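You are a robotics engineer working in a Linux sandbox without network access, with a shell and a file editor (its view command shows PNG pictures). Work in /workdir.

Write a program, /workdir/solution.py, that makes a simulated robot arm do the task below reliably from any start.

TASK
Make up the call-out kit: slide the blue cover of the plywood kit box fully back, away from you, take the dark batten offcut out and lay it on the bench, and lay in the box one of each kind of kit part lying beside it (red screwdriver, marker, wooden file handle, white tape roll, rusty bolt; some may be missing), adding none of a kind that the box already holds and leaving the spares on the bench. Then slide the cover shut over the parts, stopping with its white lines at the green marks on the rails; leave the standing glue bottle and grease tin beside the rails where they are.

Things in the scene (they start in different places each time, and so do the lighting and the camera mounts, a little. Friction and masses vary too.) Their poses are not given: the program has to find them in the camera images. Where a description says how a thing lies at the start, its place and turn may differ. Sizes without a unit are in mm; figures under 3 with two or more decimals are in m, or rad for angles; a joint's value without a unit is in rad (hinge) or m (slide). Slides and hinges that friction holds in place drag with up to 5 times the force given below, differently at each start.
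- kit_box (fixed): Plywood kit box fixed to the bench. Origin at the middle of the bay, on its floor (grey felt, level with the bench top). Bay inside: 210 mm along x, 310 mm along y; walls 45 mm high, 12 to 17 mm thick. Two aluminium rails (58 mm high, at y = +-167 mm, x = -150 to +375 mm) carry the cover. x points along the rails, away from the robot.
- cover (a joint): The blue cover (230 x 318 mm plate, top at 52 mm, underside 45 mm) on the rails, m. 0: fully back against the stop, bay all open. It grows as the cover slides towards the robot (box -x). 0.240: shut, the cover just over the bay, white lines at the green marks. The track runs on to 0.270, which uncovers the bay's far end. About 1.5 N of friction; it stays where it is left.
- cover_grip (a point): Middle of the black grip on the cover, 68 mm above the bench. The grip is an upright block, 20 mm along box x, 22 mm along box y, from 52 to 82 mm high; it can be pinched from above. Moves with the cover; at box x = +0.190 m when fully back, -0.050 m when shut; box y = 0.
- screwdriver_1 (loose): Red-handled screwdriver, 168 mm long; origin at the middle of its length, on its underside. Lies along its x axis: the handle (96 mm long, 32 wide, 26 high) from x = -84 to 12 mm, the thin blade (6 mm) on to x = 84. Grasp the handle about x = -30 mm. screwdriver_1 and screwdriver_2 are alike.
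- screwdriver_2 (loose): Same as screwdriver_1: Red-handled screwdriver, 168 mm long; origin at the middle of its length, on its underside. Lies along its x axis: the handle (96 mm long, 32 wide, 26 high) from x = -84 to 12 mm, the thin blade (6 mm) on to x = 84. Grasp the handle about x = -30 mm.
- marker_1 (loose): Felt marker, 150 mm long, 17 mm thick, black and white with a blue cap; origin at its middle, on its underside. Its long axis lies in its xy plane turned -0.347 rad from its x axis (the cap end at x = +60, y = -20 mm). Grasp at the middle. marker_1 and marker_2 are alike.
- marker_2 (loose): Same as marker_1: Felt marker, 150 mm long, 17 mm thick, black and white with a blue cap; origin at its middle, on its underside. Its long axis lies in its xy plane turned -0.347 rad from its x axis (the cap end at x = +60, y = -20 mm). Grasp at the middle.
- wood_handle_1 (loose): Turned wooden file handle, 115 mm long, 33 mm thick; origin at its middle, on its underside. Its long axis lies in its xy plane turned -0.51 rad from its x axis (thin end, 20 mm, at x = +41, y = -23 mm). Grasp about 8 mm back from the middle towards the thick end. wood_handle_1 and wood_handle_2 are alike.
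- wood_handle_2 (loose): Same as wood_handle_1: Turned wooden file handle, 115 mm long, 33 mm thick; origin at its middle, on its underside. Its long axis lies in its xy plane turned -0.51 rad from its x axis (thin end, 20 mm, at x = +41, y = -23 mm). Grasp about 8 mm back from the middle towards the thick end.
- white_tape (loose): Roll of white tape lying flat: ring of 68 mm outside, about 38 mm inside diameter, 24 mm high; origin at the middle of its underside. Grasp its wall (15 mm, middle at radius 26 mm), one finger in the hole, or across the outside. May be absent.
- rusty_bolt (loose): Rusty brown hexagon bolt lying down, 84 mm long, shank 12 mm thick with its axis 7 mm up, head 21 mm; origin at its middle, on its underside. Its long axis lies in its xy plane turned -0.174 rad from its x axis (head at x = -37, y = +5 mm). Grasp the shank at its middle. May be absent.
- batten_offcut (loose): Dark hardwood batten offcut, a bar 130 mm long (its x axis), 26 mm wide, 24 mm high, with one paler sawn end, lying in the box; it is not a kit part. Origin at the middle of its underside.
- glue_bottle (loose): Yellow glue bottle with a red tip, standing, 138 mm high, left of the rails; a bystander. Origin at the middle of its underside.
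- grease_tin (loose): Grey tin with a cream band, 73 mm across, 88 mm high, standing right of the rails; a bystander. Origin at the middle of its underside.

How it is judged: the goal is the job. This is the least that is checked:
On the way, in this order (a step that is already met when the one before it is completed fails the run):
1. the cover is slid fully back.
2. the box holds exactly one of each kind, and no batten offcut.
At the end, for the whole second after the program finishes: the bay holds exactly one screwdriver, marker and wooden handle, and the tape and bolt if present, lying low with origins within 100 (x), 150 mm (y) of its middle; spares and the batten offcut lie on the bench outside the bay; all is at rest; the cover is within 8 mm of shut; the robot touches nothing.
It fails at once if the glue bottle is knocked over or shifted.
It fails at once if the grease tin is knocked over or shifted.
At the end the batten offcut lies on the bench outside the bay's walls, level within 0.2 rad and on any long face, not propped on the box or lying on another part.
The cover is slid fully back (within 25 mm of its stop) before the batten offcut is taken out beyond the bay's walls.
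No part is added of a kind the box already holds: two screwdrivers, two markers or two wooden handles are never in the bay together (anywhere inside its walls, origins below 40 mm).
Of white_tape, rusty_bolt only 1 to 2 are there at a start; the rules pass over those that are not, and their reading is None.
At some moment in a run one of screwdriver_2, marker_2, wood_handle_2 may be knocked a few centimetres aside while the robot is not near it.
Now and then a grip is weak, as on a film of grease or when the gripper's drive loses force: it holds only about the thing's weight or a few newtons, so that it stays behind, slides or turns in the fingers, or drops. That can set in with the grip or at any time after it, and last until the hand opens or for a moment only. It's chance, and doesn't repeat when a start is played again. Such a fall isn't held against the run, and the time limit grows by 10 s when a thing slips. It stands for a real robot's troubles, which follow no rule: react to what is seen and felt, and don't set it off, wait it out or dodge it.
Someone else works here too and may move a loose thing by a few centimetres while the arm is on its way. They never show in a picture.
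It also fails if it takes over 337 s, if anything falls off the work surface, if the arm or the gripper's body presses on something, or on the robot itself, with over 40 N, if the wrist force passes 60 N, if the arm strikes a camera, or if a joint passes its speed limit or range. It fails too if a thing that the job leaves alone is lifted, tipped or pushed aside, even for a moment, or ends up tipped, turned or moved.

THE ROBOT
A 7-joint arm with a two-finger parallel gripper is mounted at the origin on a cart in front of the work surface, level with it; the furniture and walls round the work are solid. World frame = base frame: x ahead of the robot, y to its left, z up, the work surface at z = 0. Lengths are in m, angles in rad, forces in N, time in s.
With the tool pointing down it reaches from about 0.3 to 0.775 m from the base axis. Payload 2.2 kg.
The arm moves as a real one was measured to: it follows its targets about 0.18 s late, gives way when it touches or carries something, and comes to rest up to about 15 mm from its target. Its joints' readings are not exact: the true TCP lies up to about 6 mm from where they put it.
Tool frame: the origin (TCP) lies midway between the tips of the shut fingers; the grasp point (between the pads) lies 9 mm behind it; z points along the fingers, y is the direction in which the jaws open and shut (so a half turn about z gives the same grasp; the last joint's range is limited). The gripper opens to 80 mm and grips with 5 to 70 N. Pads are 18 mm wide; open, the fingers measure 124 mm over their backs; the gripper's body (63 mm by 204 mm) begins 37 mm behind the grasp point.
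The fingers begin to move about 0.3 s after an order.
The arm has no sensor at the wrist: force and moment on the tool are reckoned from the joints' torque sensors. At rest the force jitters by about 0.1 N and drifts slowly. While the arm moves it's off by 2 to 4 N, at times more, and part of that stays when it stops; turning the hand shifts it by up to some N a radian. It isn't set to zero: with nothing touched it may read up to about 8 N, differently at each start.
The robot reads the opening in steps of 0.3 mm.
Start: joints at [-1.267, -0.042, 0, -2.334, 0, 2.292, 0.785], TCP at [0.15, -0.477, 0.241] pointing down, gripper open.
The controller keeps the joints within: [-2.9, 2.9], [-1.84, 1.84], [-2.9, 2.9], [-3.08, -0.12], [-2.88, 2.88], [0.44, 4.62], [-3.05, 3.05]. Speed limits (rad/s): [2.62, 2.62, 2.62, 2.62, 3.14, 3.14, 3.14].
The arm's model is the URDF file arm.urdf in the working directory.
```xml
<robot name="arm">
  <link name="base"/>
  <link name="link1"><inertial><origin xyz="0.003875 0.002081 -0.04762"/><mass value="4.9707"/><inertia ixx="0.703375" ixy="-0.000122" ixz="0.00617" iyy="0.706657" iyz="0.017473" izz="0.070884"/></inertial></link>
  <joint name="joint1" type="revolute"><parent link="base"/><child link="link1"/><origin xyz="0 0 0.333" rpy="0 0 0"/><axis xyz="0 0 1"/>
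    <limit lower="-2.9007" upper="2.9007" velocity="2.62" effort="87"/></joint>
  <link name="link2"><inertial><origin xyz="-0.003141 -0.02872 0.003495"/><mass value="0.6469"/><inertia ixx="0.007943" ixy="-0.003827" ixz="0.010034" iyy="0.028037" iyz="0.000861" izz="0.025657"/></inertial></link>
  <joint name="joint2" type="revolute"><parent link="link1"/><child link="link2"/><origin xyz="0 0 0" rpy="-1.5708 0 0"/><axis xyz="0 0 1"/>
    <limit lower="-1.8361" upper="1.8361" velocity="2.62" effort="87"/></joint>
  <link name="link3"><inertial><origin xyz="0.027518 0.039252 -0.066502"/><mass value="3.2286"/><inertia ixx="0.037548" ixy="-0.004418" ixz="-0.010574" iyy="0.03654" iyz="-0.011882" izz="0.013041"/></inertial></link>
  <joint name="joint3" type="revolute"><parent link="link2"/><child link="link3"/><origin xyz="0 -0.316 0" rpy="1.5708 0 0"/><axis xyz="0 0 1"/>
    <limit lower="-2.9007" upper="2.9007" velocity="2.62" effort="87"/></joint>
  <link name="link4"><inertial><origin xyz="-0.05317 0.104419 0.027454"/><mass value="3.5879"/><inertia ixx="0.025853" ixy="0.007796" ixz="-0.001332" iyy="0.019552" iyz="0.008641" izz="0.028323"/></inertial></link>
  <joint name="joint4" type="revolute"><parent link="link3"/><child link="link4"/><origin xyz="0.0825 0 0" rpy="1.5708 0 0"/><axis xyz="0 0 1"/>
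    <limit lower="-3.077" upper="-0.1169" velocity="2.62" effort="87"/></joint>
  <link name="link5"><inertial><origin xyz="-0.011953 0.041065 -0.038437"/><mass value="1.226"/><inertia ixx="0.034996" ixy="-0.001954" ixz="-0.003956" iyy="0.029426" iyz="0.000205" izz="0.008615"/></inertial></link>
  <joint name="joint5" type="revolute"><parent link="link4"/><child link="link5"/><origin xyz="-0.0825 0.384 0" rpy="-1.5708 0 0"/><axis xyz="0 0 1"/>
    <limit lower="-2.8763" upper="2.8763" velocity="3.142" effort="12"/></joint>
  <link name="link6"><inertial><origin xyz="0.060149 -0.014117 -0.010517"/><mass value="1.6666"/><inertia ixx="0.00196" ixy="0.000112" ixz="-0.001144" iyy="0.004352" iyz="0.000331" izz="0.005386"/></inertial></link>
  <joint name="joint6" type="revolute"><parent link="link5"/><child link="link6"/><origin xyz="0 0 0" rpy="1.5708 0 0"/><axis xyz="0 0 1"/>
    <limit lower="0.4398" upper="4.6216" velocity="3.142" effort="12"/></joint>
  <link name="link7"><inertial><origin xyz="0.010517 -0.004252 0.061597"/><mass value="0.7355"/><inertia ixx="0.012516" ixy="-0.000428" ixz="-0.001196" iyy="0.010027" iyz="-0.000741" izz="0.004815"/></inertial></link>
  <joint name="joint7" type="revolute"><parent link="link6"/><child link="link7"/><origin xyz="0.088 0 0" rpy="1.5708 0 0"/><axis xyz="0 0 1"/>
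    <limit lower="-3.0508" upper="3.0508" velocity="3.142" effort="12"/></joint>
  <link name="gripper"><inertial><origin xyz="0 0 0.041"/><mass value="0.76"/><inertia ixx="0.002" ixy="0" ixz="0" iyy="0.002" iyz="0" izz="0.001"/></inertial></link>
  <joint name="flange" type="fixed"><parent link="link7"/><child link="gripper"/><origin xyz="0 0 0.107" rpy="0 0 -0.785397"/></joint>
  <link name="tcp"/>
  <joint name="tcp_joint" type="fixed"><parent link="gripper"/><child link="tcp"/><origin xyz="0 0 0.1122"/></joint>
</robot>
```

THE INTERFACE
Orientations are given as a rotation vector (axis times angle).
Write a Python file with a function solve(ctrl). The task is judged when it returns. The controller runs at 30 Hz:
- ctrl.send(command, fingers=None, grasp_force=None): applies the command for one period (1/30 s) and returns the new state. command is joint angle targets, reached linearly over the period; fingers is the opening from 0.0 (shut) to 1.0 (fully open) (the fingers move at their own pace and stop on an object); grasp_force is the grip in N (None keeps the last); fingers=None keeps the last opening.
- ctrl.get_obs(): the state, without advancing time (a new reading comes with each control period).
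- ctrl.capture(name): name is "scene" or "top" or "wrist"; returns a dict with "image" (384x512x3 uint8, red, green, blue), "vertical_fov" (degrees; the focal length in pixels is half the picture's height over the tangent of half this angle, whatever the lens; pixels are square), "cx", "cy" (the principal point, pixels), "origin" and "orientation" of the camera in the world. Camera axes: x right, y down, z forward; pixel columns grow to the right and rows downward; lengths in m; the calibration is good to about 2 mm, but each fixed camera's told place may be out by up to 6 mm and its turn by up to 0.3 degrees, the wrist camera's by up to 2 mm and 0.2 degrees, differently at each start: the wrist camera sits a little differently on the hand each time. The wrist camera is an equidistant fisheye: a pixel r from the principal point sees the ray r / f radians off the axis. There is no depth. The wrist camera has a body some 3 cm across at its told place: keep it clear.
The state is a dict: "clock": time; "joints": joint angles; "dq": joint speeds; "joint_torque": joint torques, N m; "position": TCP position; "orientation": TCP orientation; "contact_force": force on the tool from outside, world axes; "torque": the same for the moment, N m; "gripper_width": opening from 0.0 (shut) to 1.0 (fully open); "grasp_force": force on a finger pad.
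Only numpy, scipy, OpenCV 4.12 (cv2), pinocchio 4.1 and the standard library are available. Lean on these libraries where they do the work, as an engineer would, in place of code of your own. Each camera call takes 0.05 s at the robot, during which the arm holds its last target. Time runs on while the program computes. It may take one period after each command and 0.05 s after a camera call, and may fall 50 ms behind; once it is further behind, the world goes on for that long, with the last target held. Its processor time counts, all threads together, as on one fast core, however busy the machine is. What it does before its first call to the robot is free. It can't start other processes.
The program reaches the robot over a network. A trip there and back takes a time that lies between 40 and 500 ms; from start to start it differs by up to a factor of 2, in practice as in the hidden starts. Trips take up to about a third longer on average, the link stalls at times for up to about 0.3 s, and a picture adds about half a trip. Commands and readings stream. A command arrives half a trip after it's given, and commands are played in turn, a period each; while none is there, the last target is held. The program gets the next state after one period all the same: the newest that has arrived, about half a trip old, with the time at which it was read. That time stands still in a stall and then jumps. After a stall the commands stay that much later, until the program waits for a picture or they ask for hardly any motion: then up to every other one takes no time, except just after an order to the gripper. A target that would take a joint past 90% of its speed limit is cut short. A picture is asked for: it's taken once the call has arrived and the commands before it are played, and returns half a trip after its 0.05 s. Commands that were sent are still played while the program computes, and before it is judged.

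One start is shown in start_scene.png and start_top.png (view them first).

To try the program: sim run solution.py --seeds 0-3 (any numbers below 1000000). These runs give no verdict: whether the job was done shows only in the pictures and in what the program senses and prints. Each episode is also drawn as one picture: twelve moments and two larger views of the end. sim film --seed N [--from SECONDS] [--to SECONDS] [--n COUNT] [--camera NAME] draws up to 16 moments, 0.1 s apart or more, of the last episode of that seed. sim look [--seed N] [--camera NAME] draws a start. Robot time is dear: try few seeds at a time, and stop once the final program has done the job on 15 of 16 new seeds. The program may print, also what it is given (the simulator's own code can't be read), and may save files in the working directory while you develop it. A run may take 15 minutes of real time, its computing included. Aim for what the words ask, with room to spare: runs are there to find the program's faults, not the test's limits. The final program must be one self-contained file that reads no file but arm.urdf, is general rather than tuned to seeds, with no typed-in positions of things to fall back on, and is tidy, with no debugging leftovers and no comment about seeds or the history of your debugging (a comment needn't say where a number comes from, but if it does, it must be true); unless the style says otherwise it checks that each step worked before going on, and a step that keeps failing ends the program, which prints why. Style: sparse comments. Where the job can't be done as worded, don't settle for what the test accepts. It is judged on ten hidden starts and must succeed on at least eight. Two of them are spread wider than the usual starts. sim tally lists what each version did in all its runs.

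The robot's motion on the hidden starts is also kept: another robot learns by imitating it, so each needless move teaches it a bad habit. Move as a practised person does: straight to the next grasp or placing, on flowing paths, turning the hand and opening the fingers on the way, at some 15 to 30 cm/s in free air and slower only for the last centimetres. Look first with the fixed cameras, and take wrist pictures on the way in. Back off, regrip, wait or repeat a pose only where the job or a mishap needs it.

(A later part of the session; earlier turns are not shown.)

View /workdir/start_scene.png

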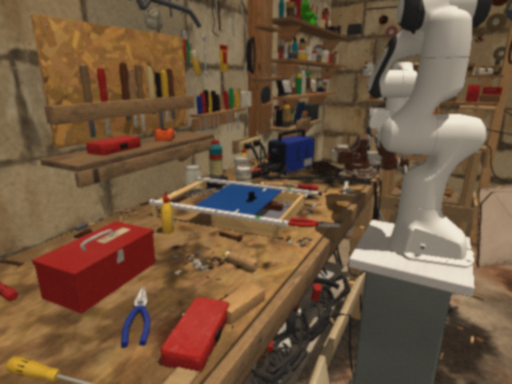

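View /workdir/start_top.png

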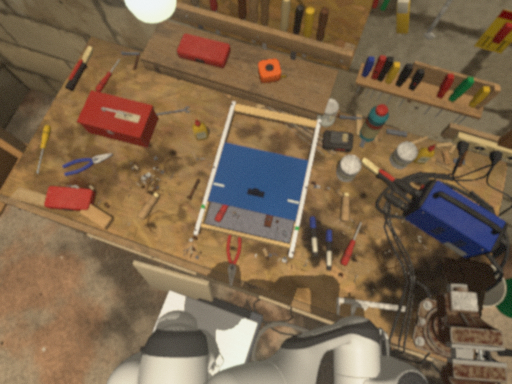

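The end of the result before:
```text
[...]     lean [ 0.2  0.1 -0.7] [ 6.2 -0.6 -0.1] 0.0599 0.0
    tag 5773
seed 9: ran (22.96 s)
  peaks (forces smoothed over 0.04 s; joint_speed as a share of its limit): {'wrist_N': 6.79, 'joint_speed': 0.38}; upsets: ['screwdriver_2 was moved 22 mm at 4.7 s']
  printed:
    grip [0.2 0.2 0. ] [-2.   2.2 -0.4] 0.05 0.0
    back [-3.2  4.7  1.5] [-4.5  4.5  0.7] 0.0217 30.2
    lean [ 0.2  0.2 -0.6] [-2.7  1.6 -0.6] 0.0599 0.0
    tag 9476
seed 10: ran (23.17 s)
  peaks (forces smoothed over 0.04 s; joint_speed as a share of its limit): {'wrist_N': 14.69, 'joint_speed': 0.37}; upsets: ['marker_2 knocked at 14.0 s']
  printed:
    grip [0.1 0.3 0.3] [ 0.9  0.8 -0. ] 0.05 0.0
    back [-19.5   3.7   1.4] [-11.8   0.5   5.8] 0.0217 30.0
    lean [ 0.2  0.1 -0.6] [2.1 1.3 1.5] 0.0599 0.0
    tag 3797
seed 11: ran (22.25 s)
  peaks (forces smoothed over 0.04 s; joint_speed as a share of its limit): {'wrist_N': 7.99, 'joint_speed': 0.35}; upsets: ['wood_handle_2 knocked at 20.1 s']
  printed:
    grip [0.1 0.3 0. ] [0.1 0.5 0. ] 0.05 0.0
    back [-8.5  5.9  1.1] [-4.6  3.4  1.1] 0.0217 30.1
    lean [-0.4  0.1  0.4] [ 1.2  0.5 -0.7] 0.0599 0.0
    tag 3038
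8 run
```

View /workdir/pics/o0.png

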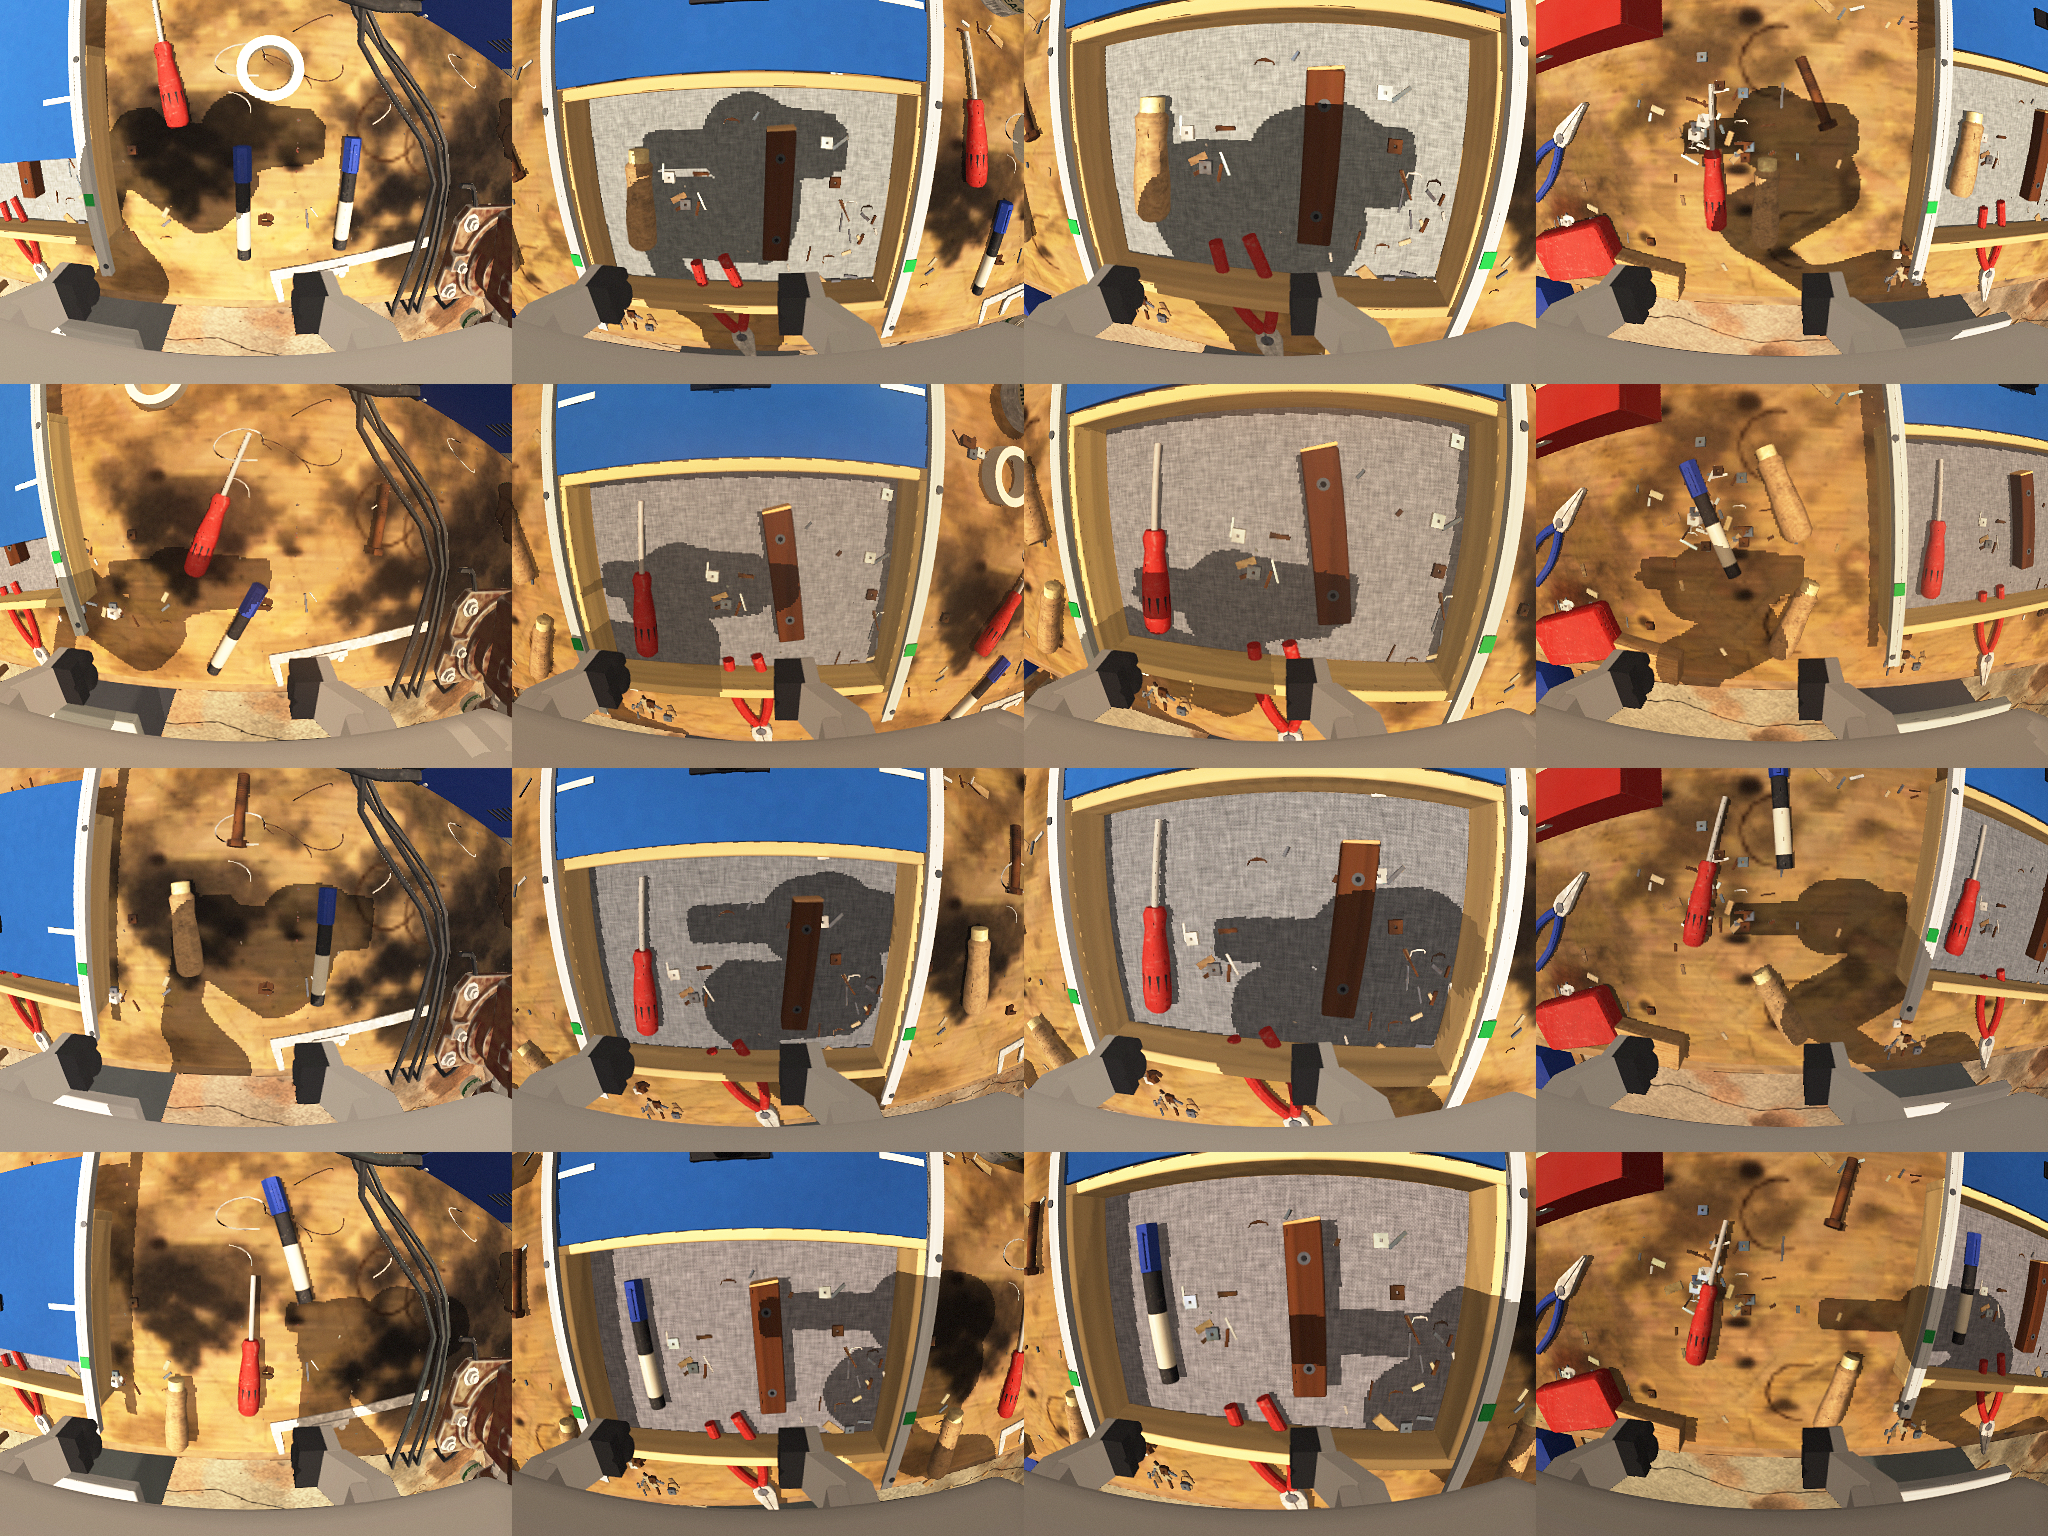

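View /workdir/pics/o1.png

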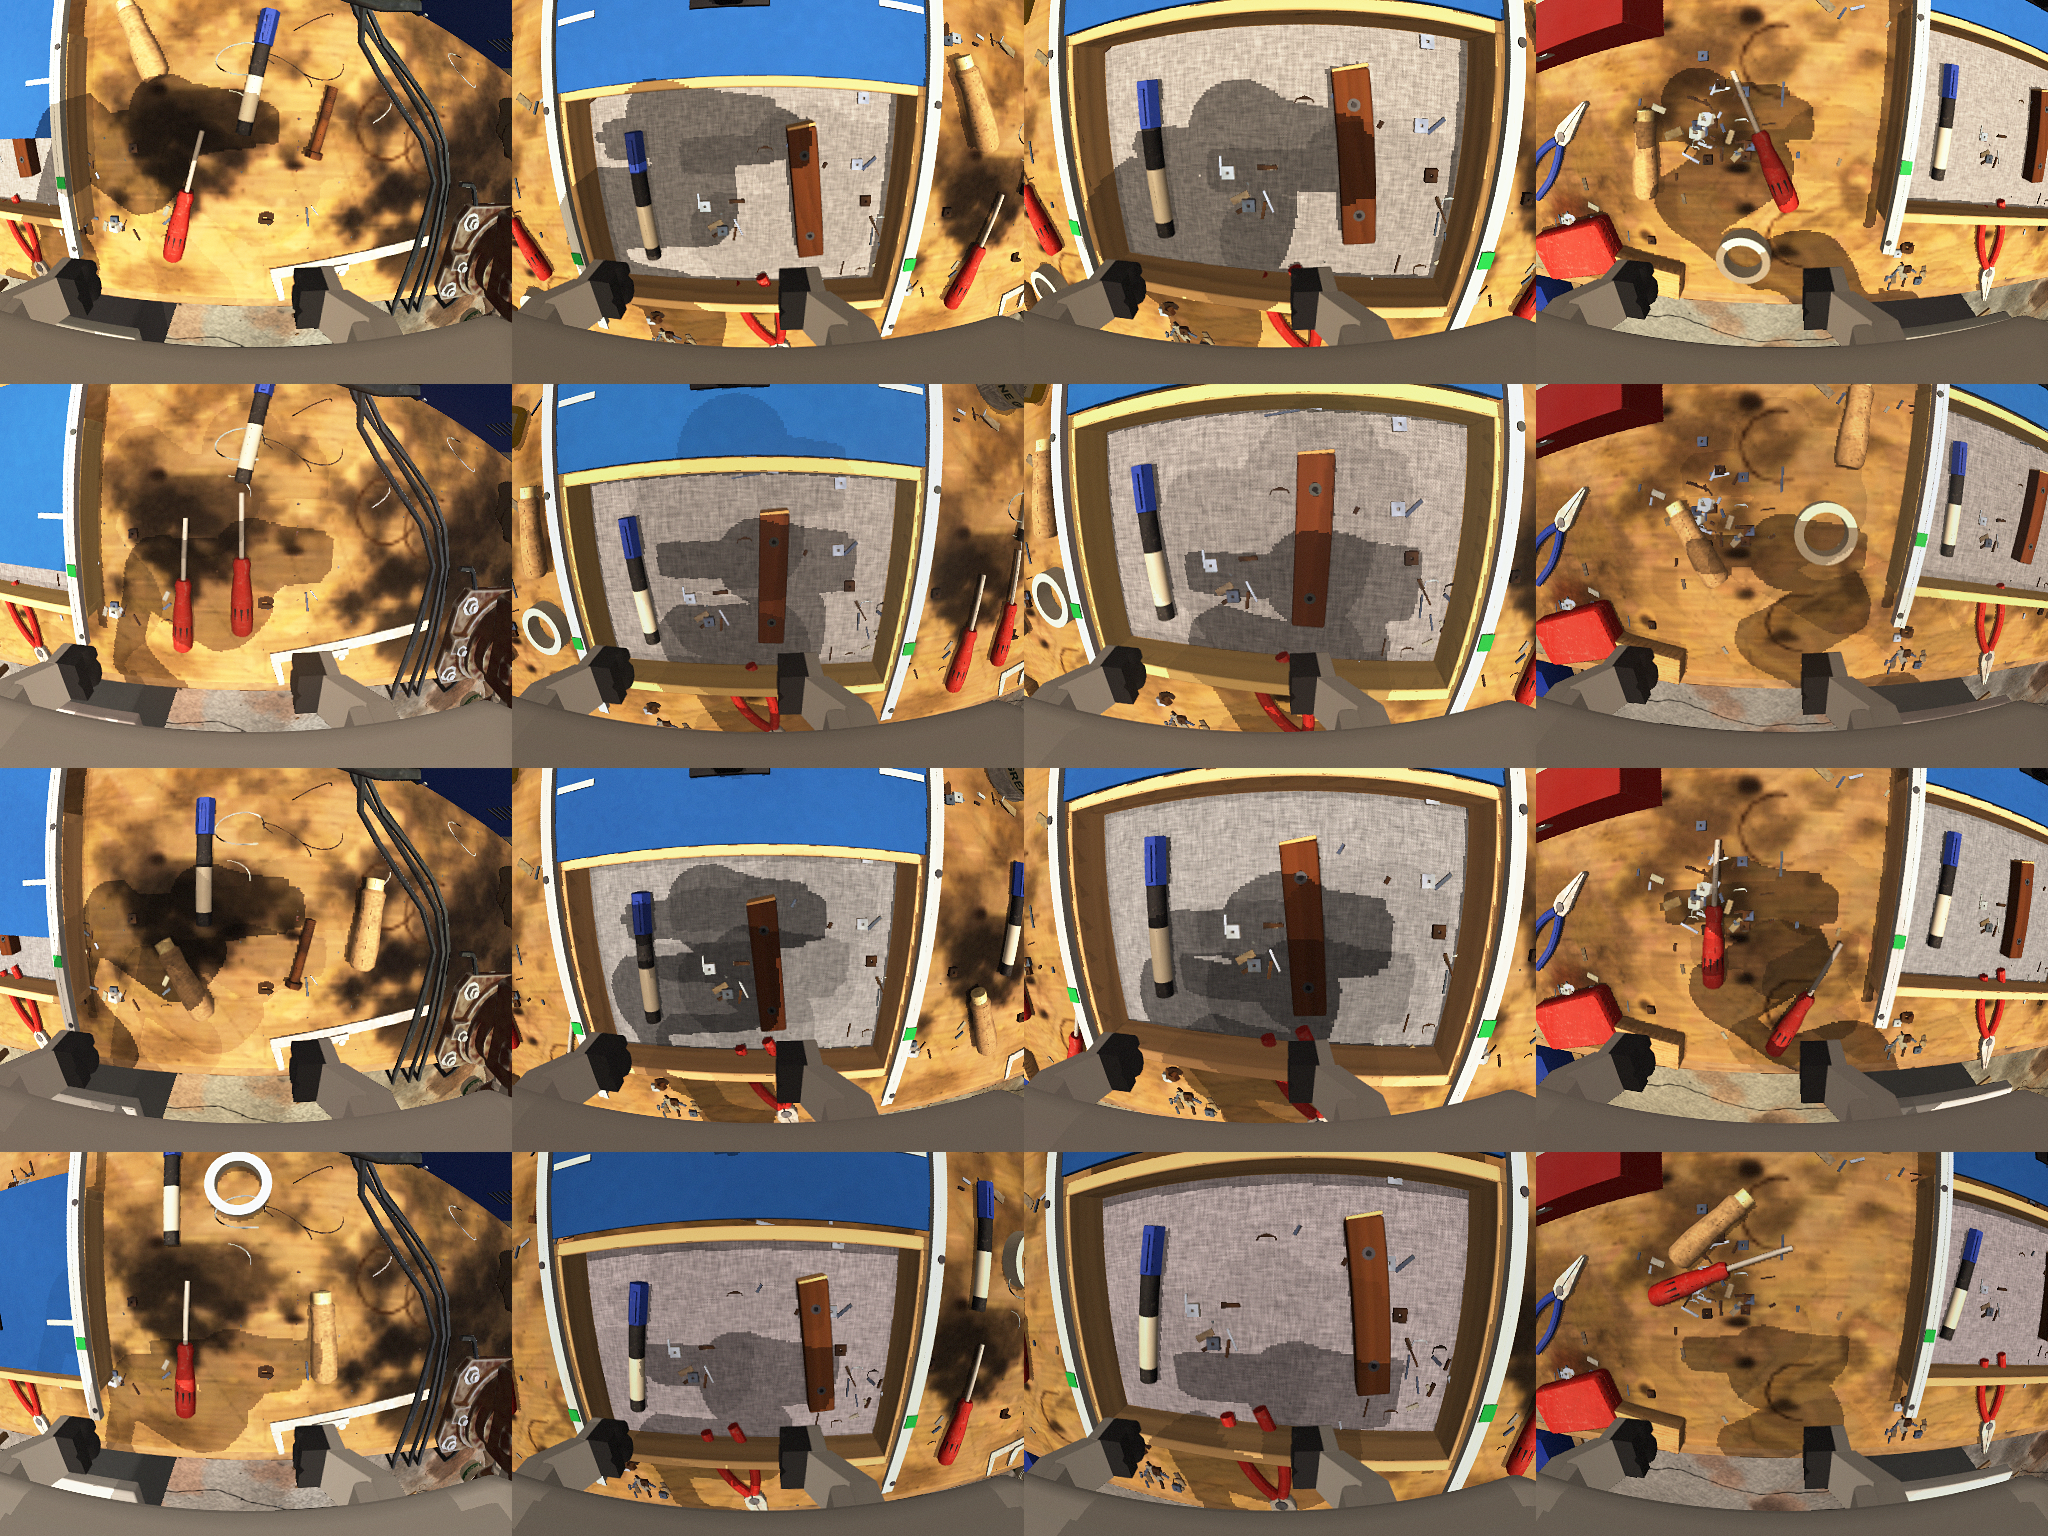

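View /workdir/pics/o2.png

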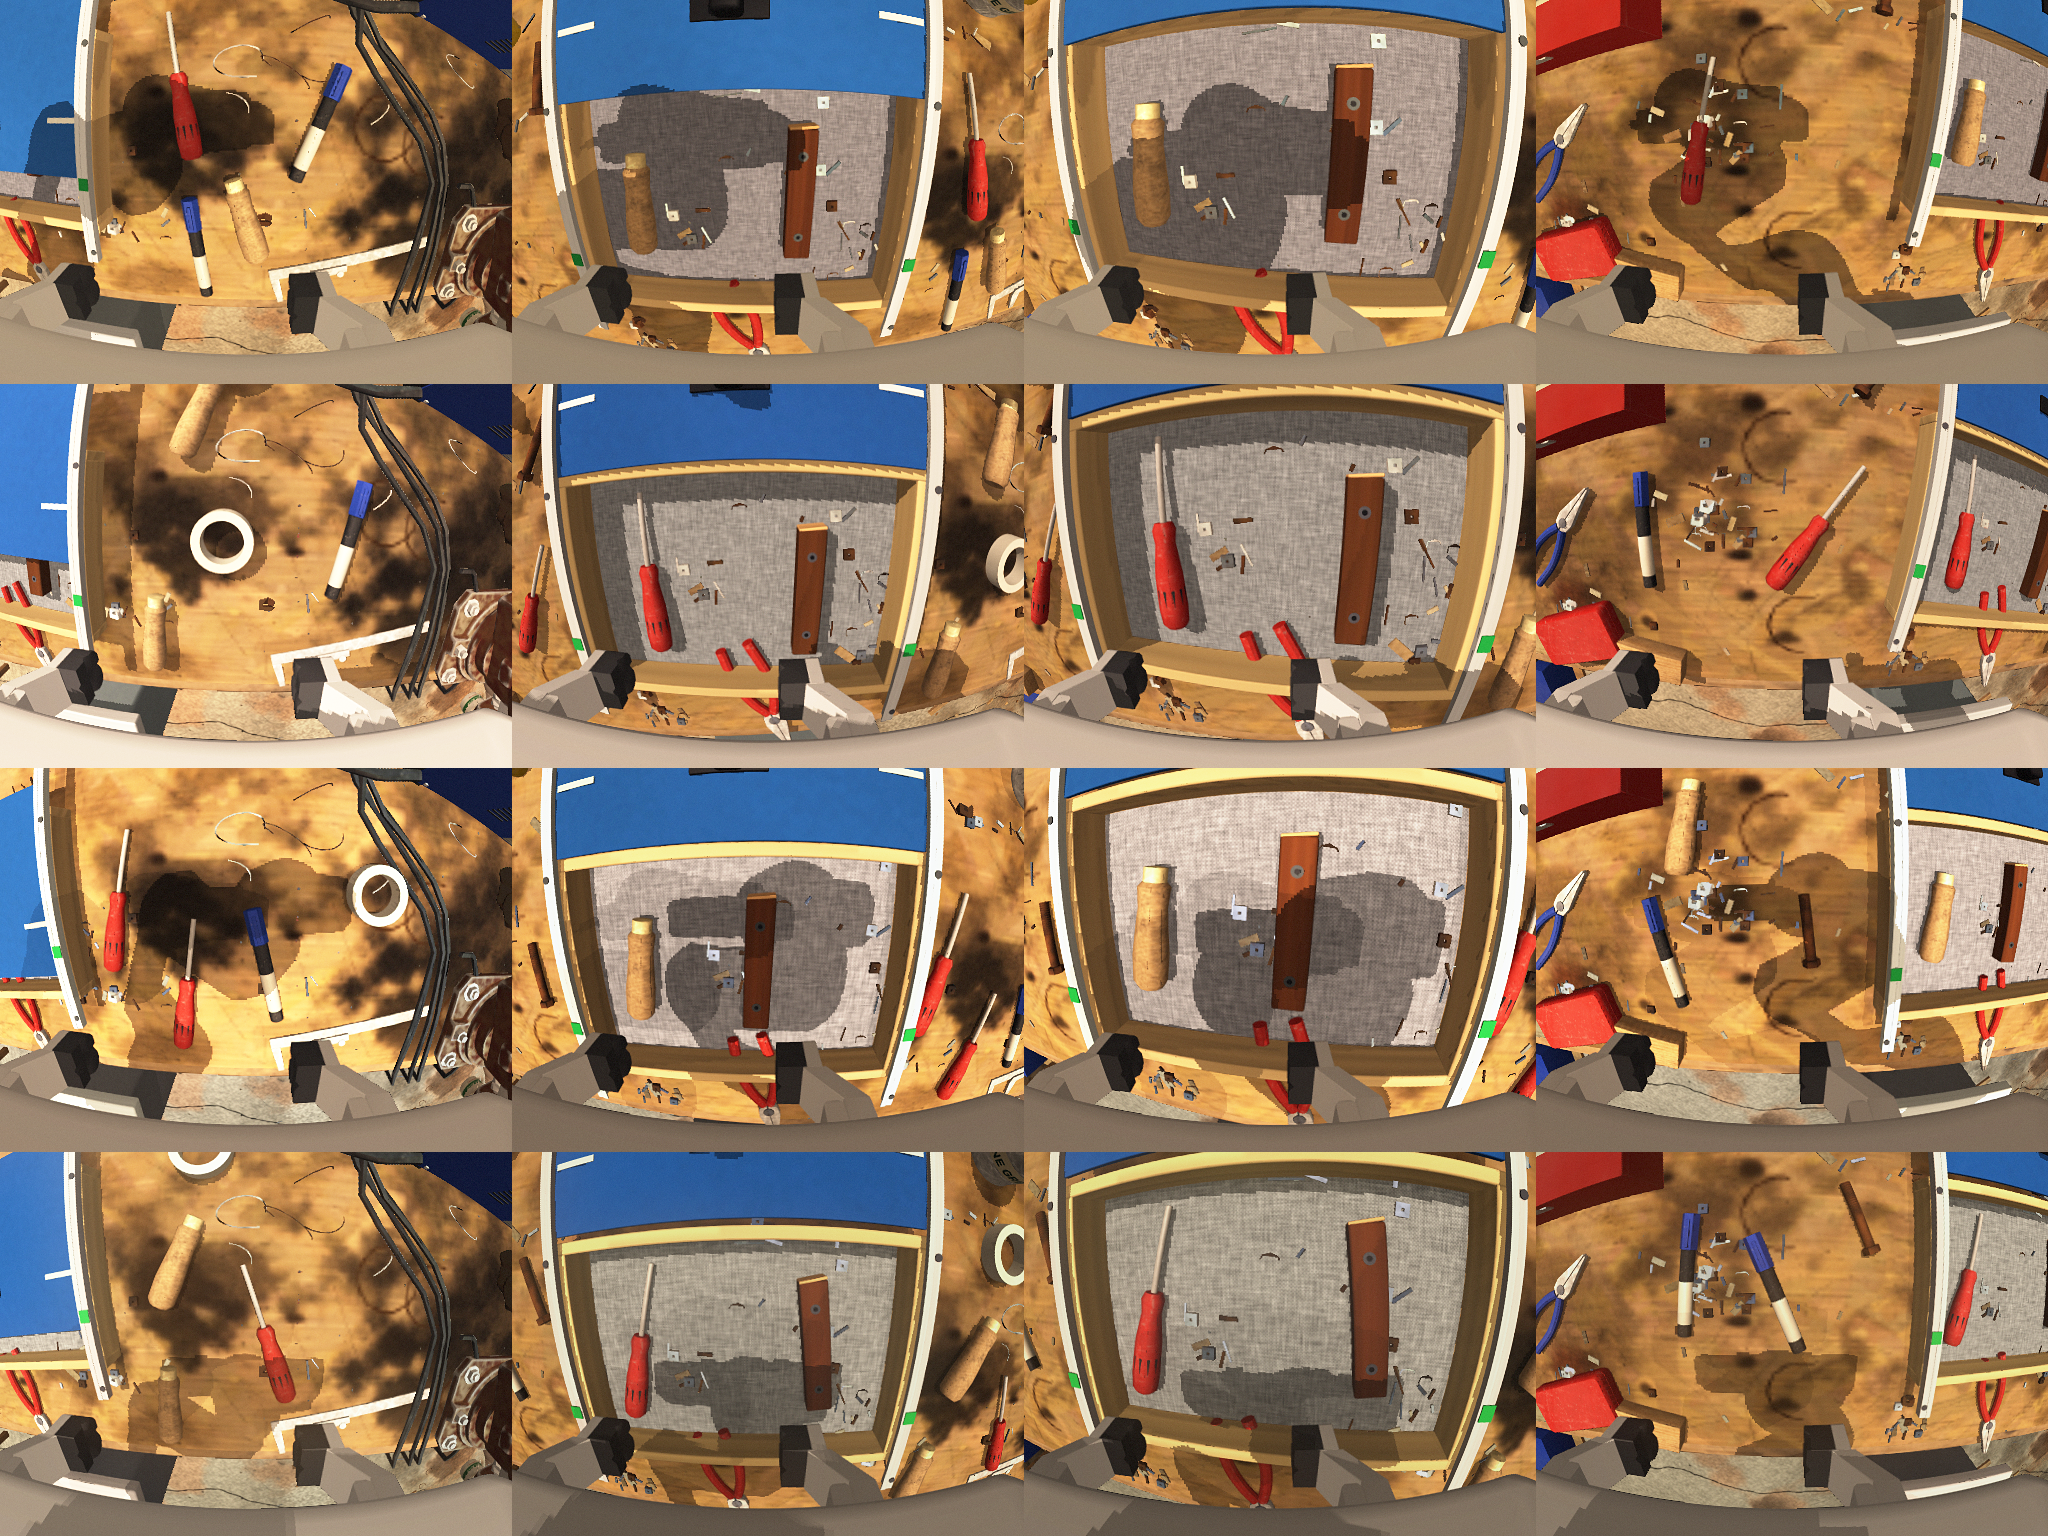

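```bash
cd /workdir; cat > dev/v7.py <<'E'
from lib import *
from base import *
import sys,os
fs=sorted(glob.glob('data/g_*'),key=os.path.getmtime)
rows=[]
for i,k,c in ((0,9,(.45,.3)),(1,3,(.47,-.38)),(6,4,(.45,-.36)),(11,4,(.45,-.3)),(1,0,(.47,-.38))):
    log,pics=pickle.load(open(fs[i],'rb')); p=pics[k]; v=View(p[1],p[2] if p[0]=='wrist' else None)
    col,s,xy=v.plan(np.array(c),(.15,.2),.001,.012); col=col[::-1,::-1]
    l=np.log(cv2.GaussianBlur(col,(0,0),.8)+6)
    g=lambda x,lo,hi:np.dstack([np.clip((x-lo)/(hi-lo)*255,0,255)]*3)
    a=l[...,0]-l[...,1];b=l[...,1]-l[...,2]
    G=np.hypot(cv2.Sobel(l[...,1],-1,1,0),cv2.Sobel(l[...,1],-1,0,1))/8
    rows.append(np.hstack([col,g(a,0,.8),g(b,0,1.2),g(b-1.5*a,-.5,.6),g(G,0,.1)]).astype(np.uint8))
save('pics/a.png',np.vstack(rows))
E
python3 dev/v7.py
```

View /workdir/pics/a.png

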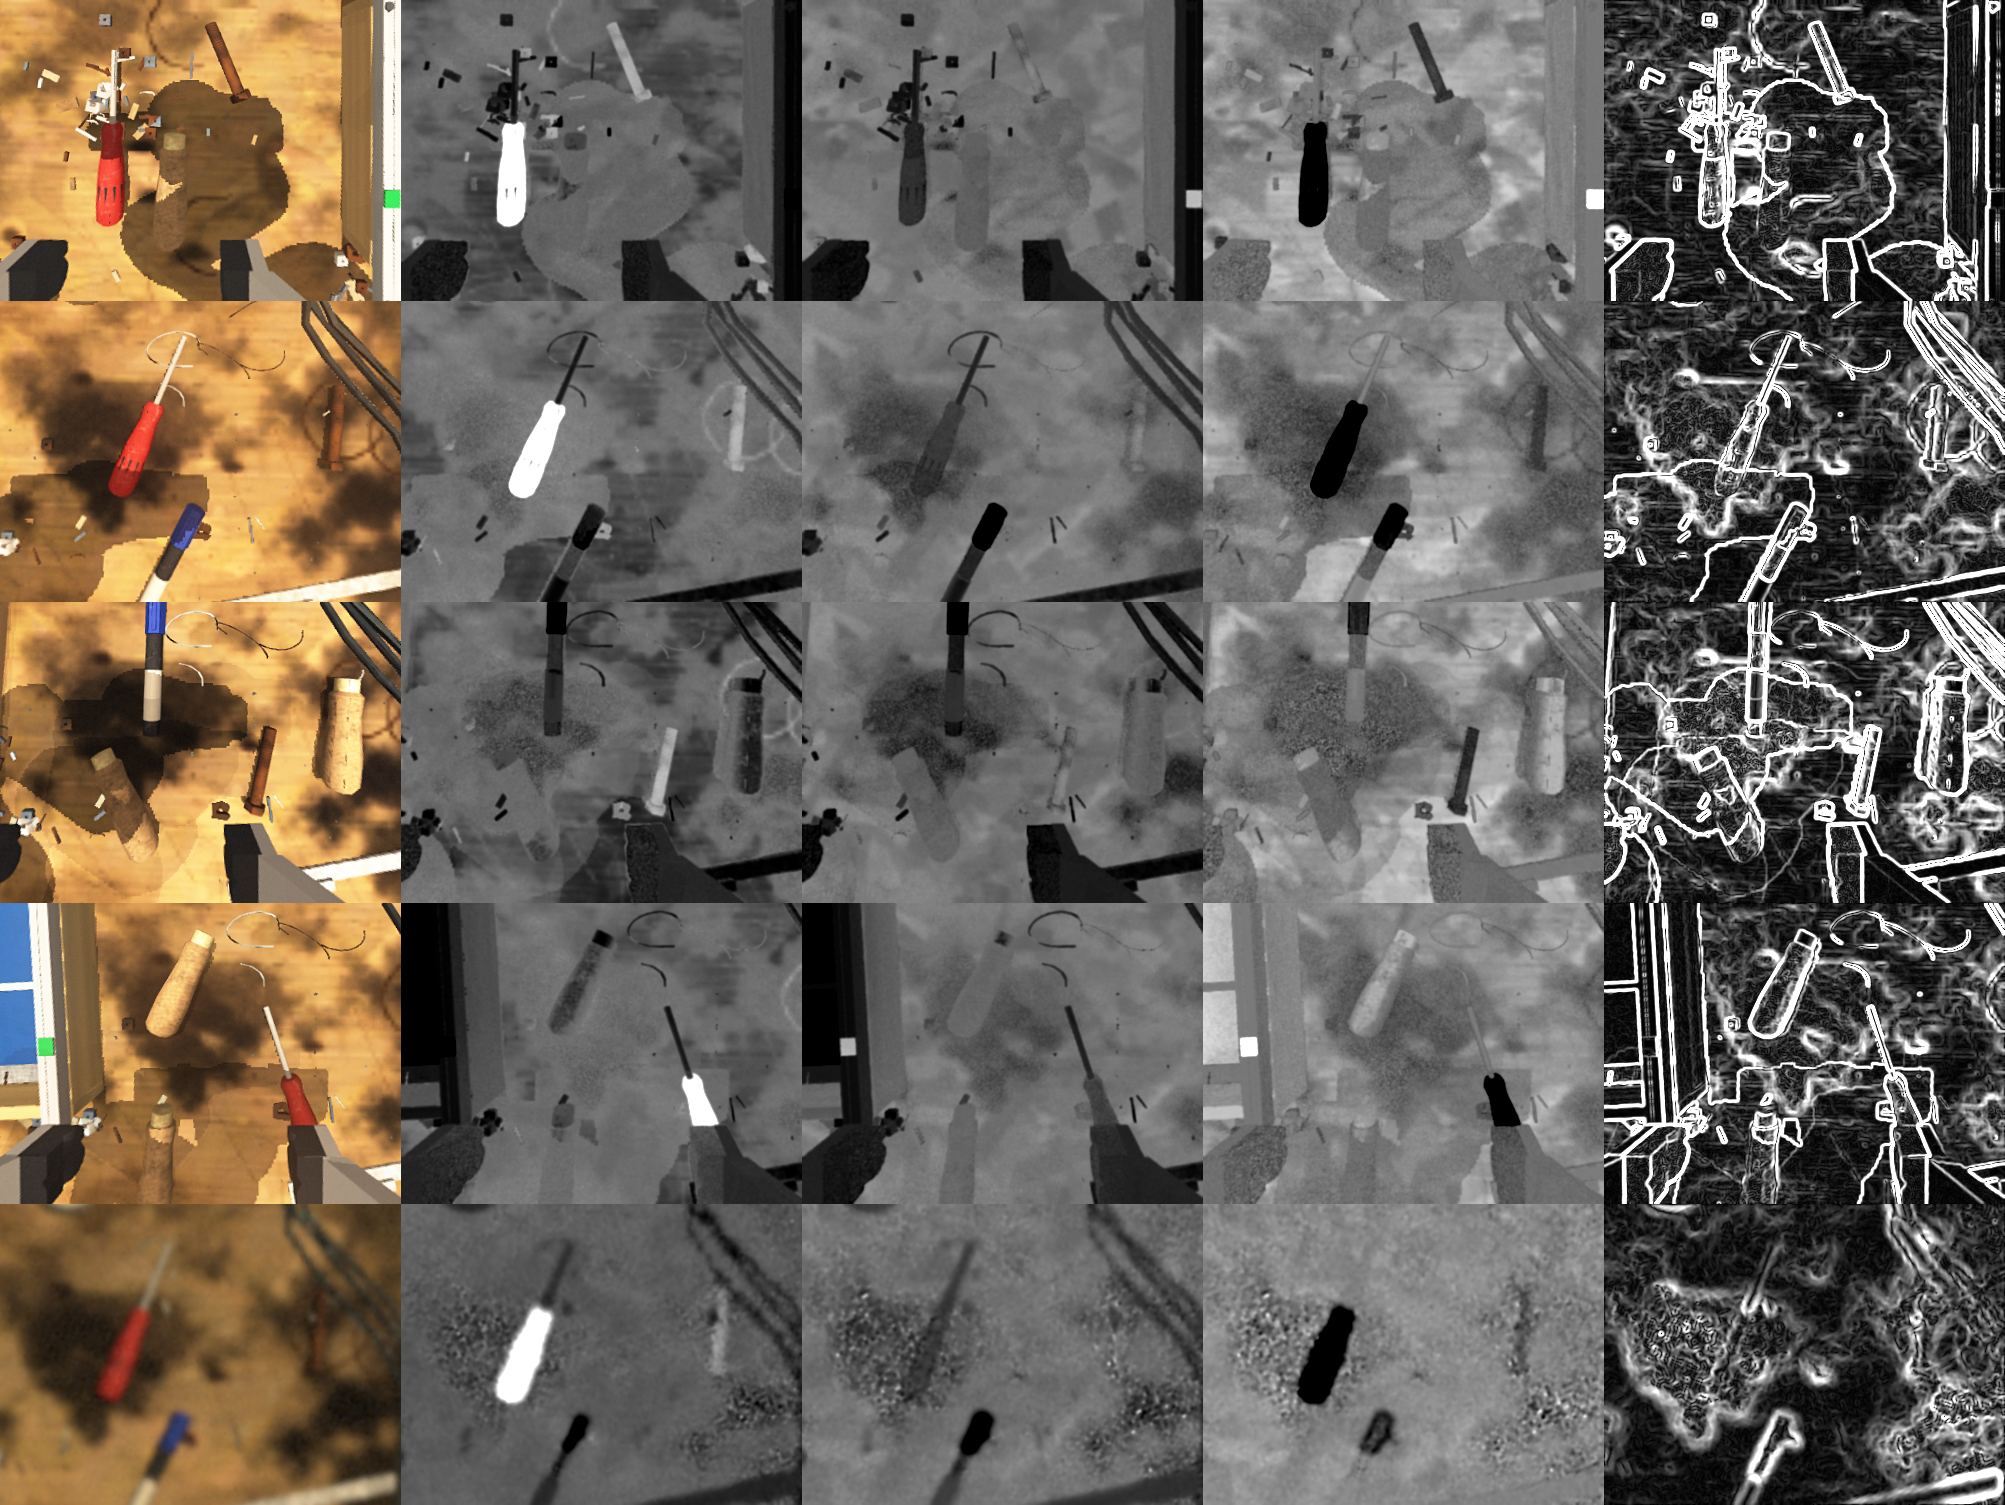

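```bash
cd /workdir; cat > dev/v8.py <<'E'
from lib import *
from base import *
import sys,os
fs=sorted(glob.glob('data/g_*'),key=os.path.getmtime)
def feat(col):
    l=np.log(col+6); return np.dstack([l[...,1],l[...,0]-l[...,1],l[...,1]-l[...,2]])
for i,f in enumerate(fs):
    log,pics=pickle.load(open(f,'rb')); o=[]
    for k in (0,3,6,8,9):
        p=pics[k]; v=View(p[1],p[2] if p[0]=='wrist' else None)
        im=cv2.GaussianBlur(v.image,(0,0),1).astype(np.float32) if k else v.plan(np.array([.5,0]),(.25,.5),.004,0)[0]
        F=feat(im); m=(F[...,1]>.15)&(F[...,1]<.65)&(F[...,2]>.35)&(F[...,2]<1)&(im[...,0]<245)&(im[...,0]>60)
        o.append(np.median(F[m],0).round(2))
    print(i,*o)
def pt(i,k,u,v,name):
    im=pickle.load(open(fs[i],'rb'))[1][k][1]['image']; c=im[v-2:v+3,u-2:u+3].mean((0,1)); print(name,c.round(),feat(c[None,None])[0,0].round(2))
for i,k,u,v,n in [(0,3,172,80,'red'),(0,3,351,155,'cap'),(0,3,243,160,'capsh'),(0,3,243,220,'whsh'),(0,3,345,220,'wh'),(0,3,348,188,'blk'),(0,3,243,66,'tape'),(0,7,302,90,'batten'),(0,7,300,150,'battensh'),(0,7,130,140,'wood'),(0,7,130,205,'woodsh'),(0,7,130,103,'fer'),(0,7,200,60,'felt'),(0,7,200,190,'feltsh'),(0,8,272,78,'bolt'),(0,8,284,110,'boltsh'),(0,8,230,163,'fersh'),(0,8,230,230,'woodsh'),(0,8,270,190,'benchsh'),(1,7,300,120,'batten'),(1,7,133,165,'red'),(1,3,382,130,'bolt'),(1,8,245,110,'wood'),(1,8,229,67,'fer'),(5,8,312,140,'tapesh'),(11,7,345,150,'batten'),(11,8,325,70,'bolt')]: pt(i,k,u,v,n)
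rows=[]
for i,f in enumerate(fs):
    log,pics=pickle.load(open(f,'rb')); v=View(pics[0][1])
    col=cv2.GaussianBlur(v.plan(np.array([.5,0]),(.25,.55),.002,0)[0],(0,0),1)[::-1,::-1]; F=feat(col); F-=np.median(F,(0,1))
    g=lambda x,lo,hi:np.dstack([np.clip((x-lo)/(hi-lo)*255,0,255)]*3)
    if i%2==0: rows.append(np.hstack([g(F[...,0],-.6,.6),g(F[...,1],-.3,.3),g(F[...,2],-.3,.3)]).astype(np.uint8))
save('pics/a.png',np.vstack(rows))
E
python3 dev/v8.py
```

View /workdir/pics/a.png

```text
0 [4.74 0.28 0.48] [4.82 0.3  0.49] [4.89 0.29 0.51] [4.88 0.32 0.53] [4.87 0.31 0.53]
1 [4.72 0.29 0.54] [4.91 0.35 0.55] [4.88 0.33 0.55] [4.81 0.36 0.57] [4.81 0.36 0.58]
2 [4.73 0.28 0.5 ] [4.78 0.3  0.48] [4.88 0.3  0.51] [4.75 0.33 0.53] [4.8  0.32 0.53]
3 [4.77 0.29 0.52] [4.74 0.32 0.5 ] [4.79 0.32 0.53] [4.83 0.35 0.58] [4.85 0.35 0.58]
4 [4.8  0.31 0.55] [4.84 0.34 0.56] [4.84 0.33 0.56] [4.86 0.35 0.6 ] [4.8  0.35 0.6 ]
5 [4.83 0.28 0.53] [4.83 0.33 0.54] [4.77 0.32 0.54] [4.8  0.35 0.59] [4.81 0.35 0.59]
6 [4.66 0.28 0.51] [4.87 0.33 0.53] [4.87 0.34 0.54] [4.74 0.35 0.56] [4.75 0.35 0.56]
7 [4.7  0.28 0.47] [4.84 0.32 0.53] [4.72 0.32 0.55] [4.74 0.34 0.57] [4.77 0.34 0.58]
8 [4.76 0.3  0.5 ] [4.9  0.33 0.56] [4.78 0.34 0.58] [4.8  0.36 0.6 ] [4.74 0.36 0.6 ]
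9 [4.67 0.28 0.5 ] [4.85 0.34 0.5 ] [4.88 0.34 0.52] [4.84 0.37 0.56] [4.84 0.37 0.56]
10 [4.84 0.3  0.54] [4.82 0.36 0.56] [4.94 0.32 0.56] [4.8  0.37 0.6 ] [4.81 0.36 0.59]
11 [4.79 0.29 0.52] [4.83 0.33 0.53] [4.72 0.33 0.53] [4.8  0.35 0.57] [4.83 0.35 0.58]
red [249.  94.  75.] [4.61 0.94 0.21]
cap [ 76.  97. 195.] [ 4.64 -0.23 -0.66]
capsh [42. 50. 99.] [ 4.03 -0.17 -0.62]
whsh [255. 255. 250.] [5.56 0.   0.02]
wh [255. 255. 247.] [5.56 0.   0.03]
blk [84. 75. 66.] [4.39 0.11 0.11]
tape [255. 255. 254.] [5.56 0.   0.  ]
batten [151.  78.  43.] [4.43 0.63 0.54]
battensh [56. 30. 18.] [3.59 0.54 0.43]
wood [225. 171. 105.] [5.18 0.27 0.47]
woodsh [123.  88.  54.] [4.54 0.32 0.45]
fer [254. 247. 182.] [5.53 0.03 0.29]
felt [208. 198. 179.] [5.32 0.05 0.1 ]
feltsh [83. 79. 71.] [4.44 0.05 0.1 ]
bolt [123.  71.  40.] [4.34 0.51 0.51]
boltsh [63. 36. 22.] [3.74 0.49 0.42]
fersh [161. 131.  80.] [4.92 0.2  0.46]
woodsh [114.  81.  50.] [4.47 0.32 0.45]
benchsh [107.  77.  43.] [4.41 0.31 0.53]
batten [129.  71.  44.] [4.34 0.57 0.44]
red [223.  55.  41.] [4.1  1.33 0.25]
bolt [118.  69.  41.] [4.32 0.5  0.47]
wood [233. 172. 100.] [5.18 0.29 0.52]
fer [253. 242. 162.] [5.51 0.04 0.39]
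tapesh [221. 223. 185.] [ 5.43 -0.01  0.18]
batten [119.  62.  39.] [4.22 0.61 0.42]
bolt [140.  77.  39.] [4.42 0.56 0.62]
```

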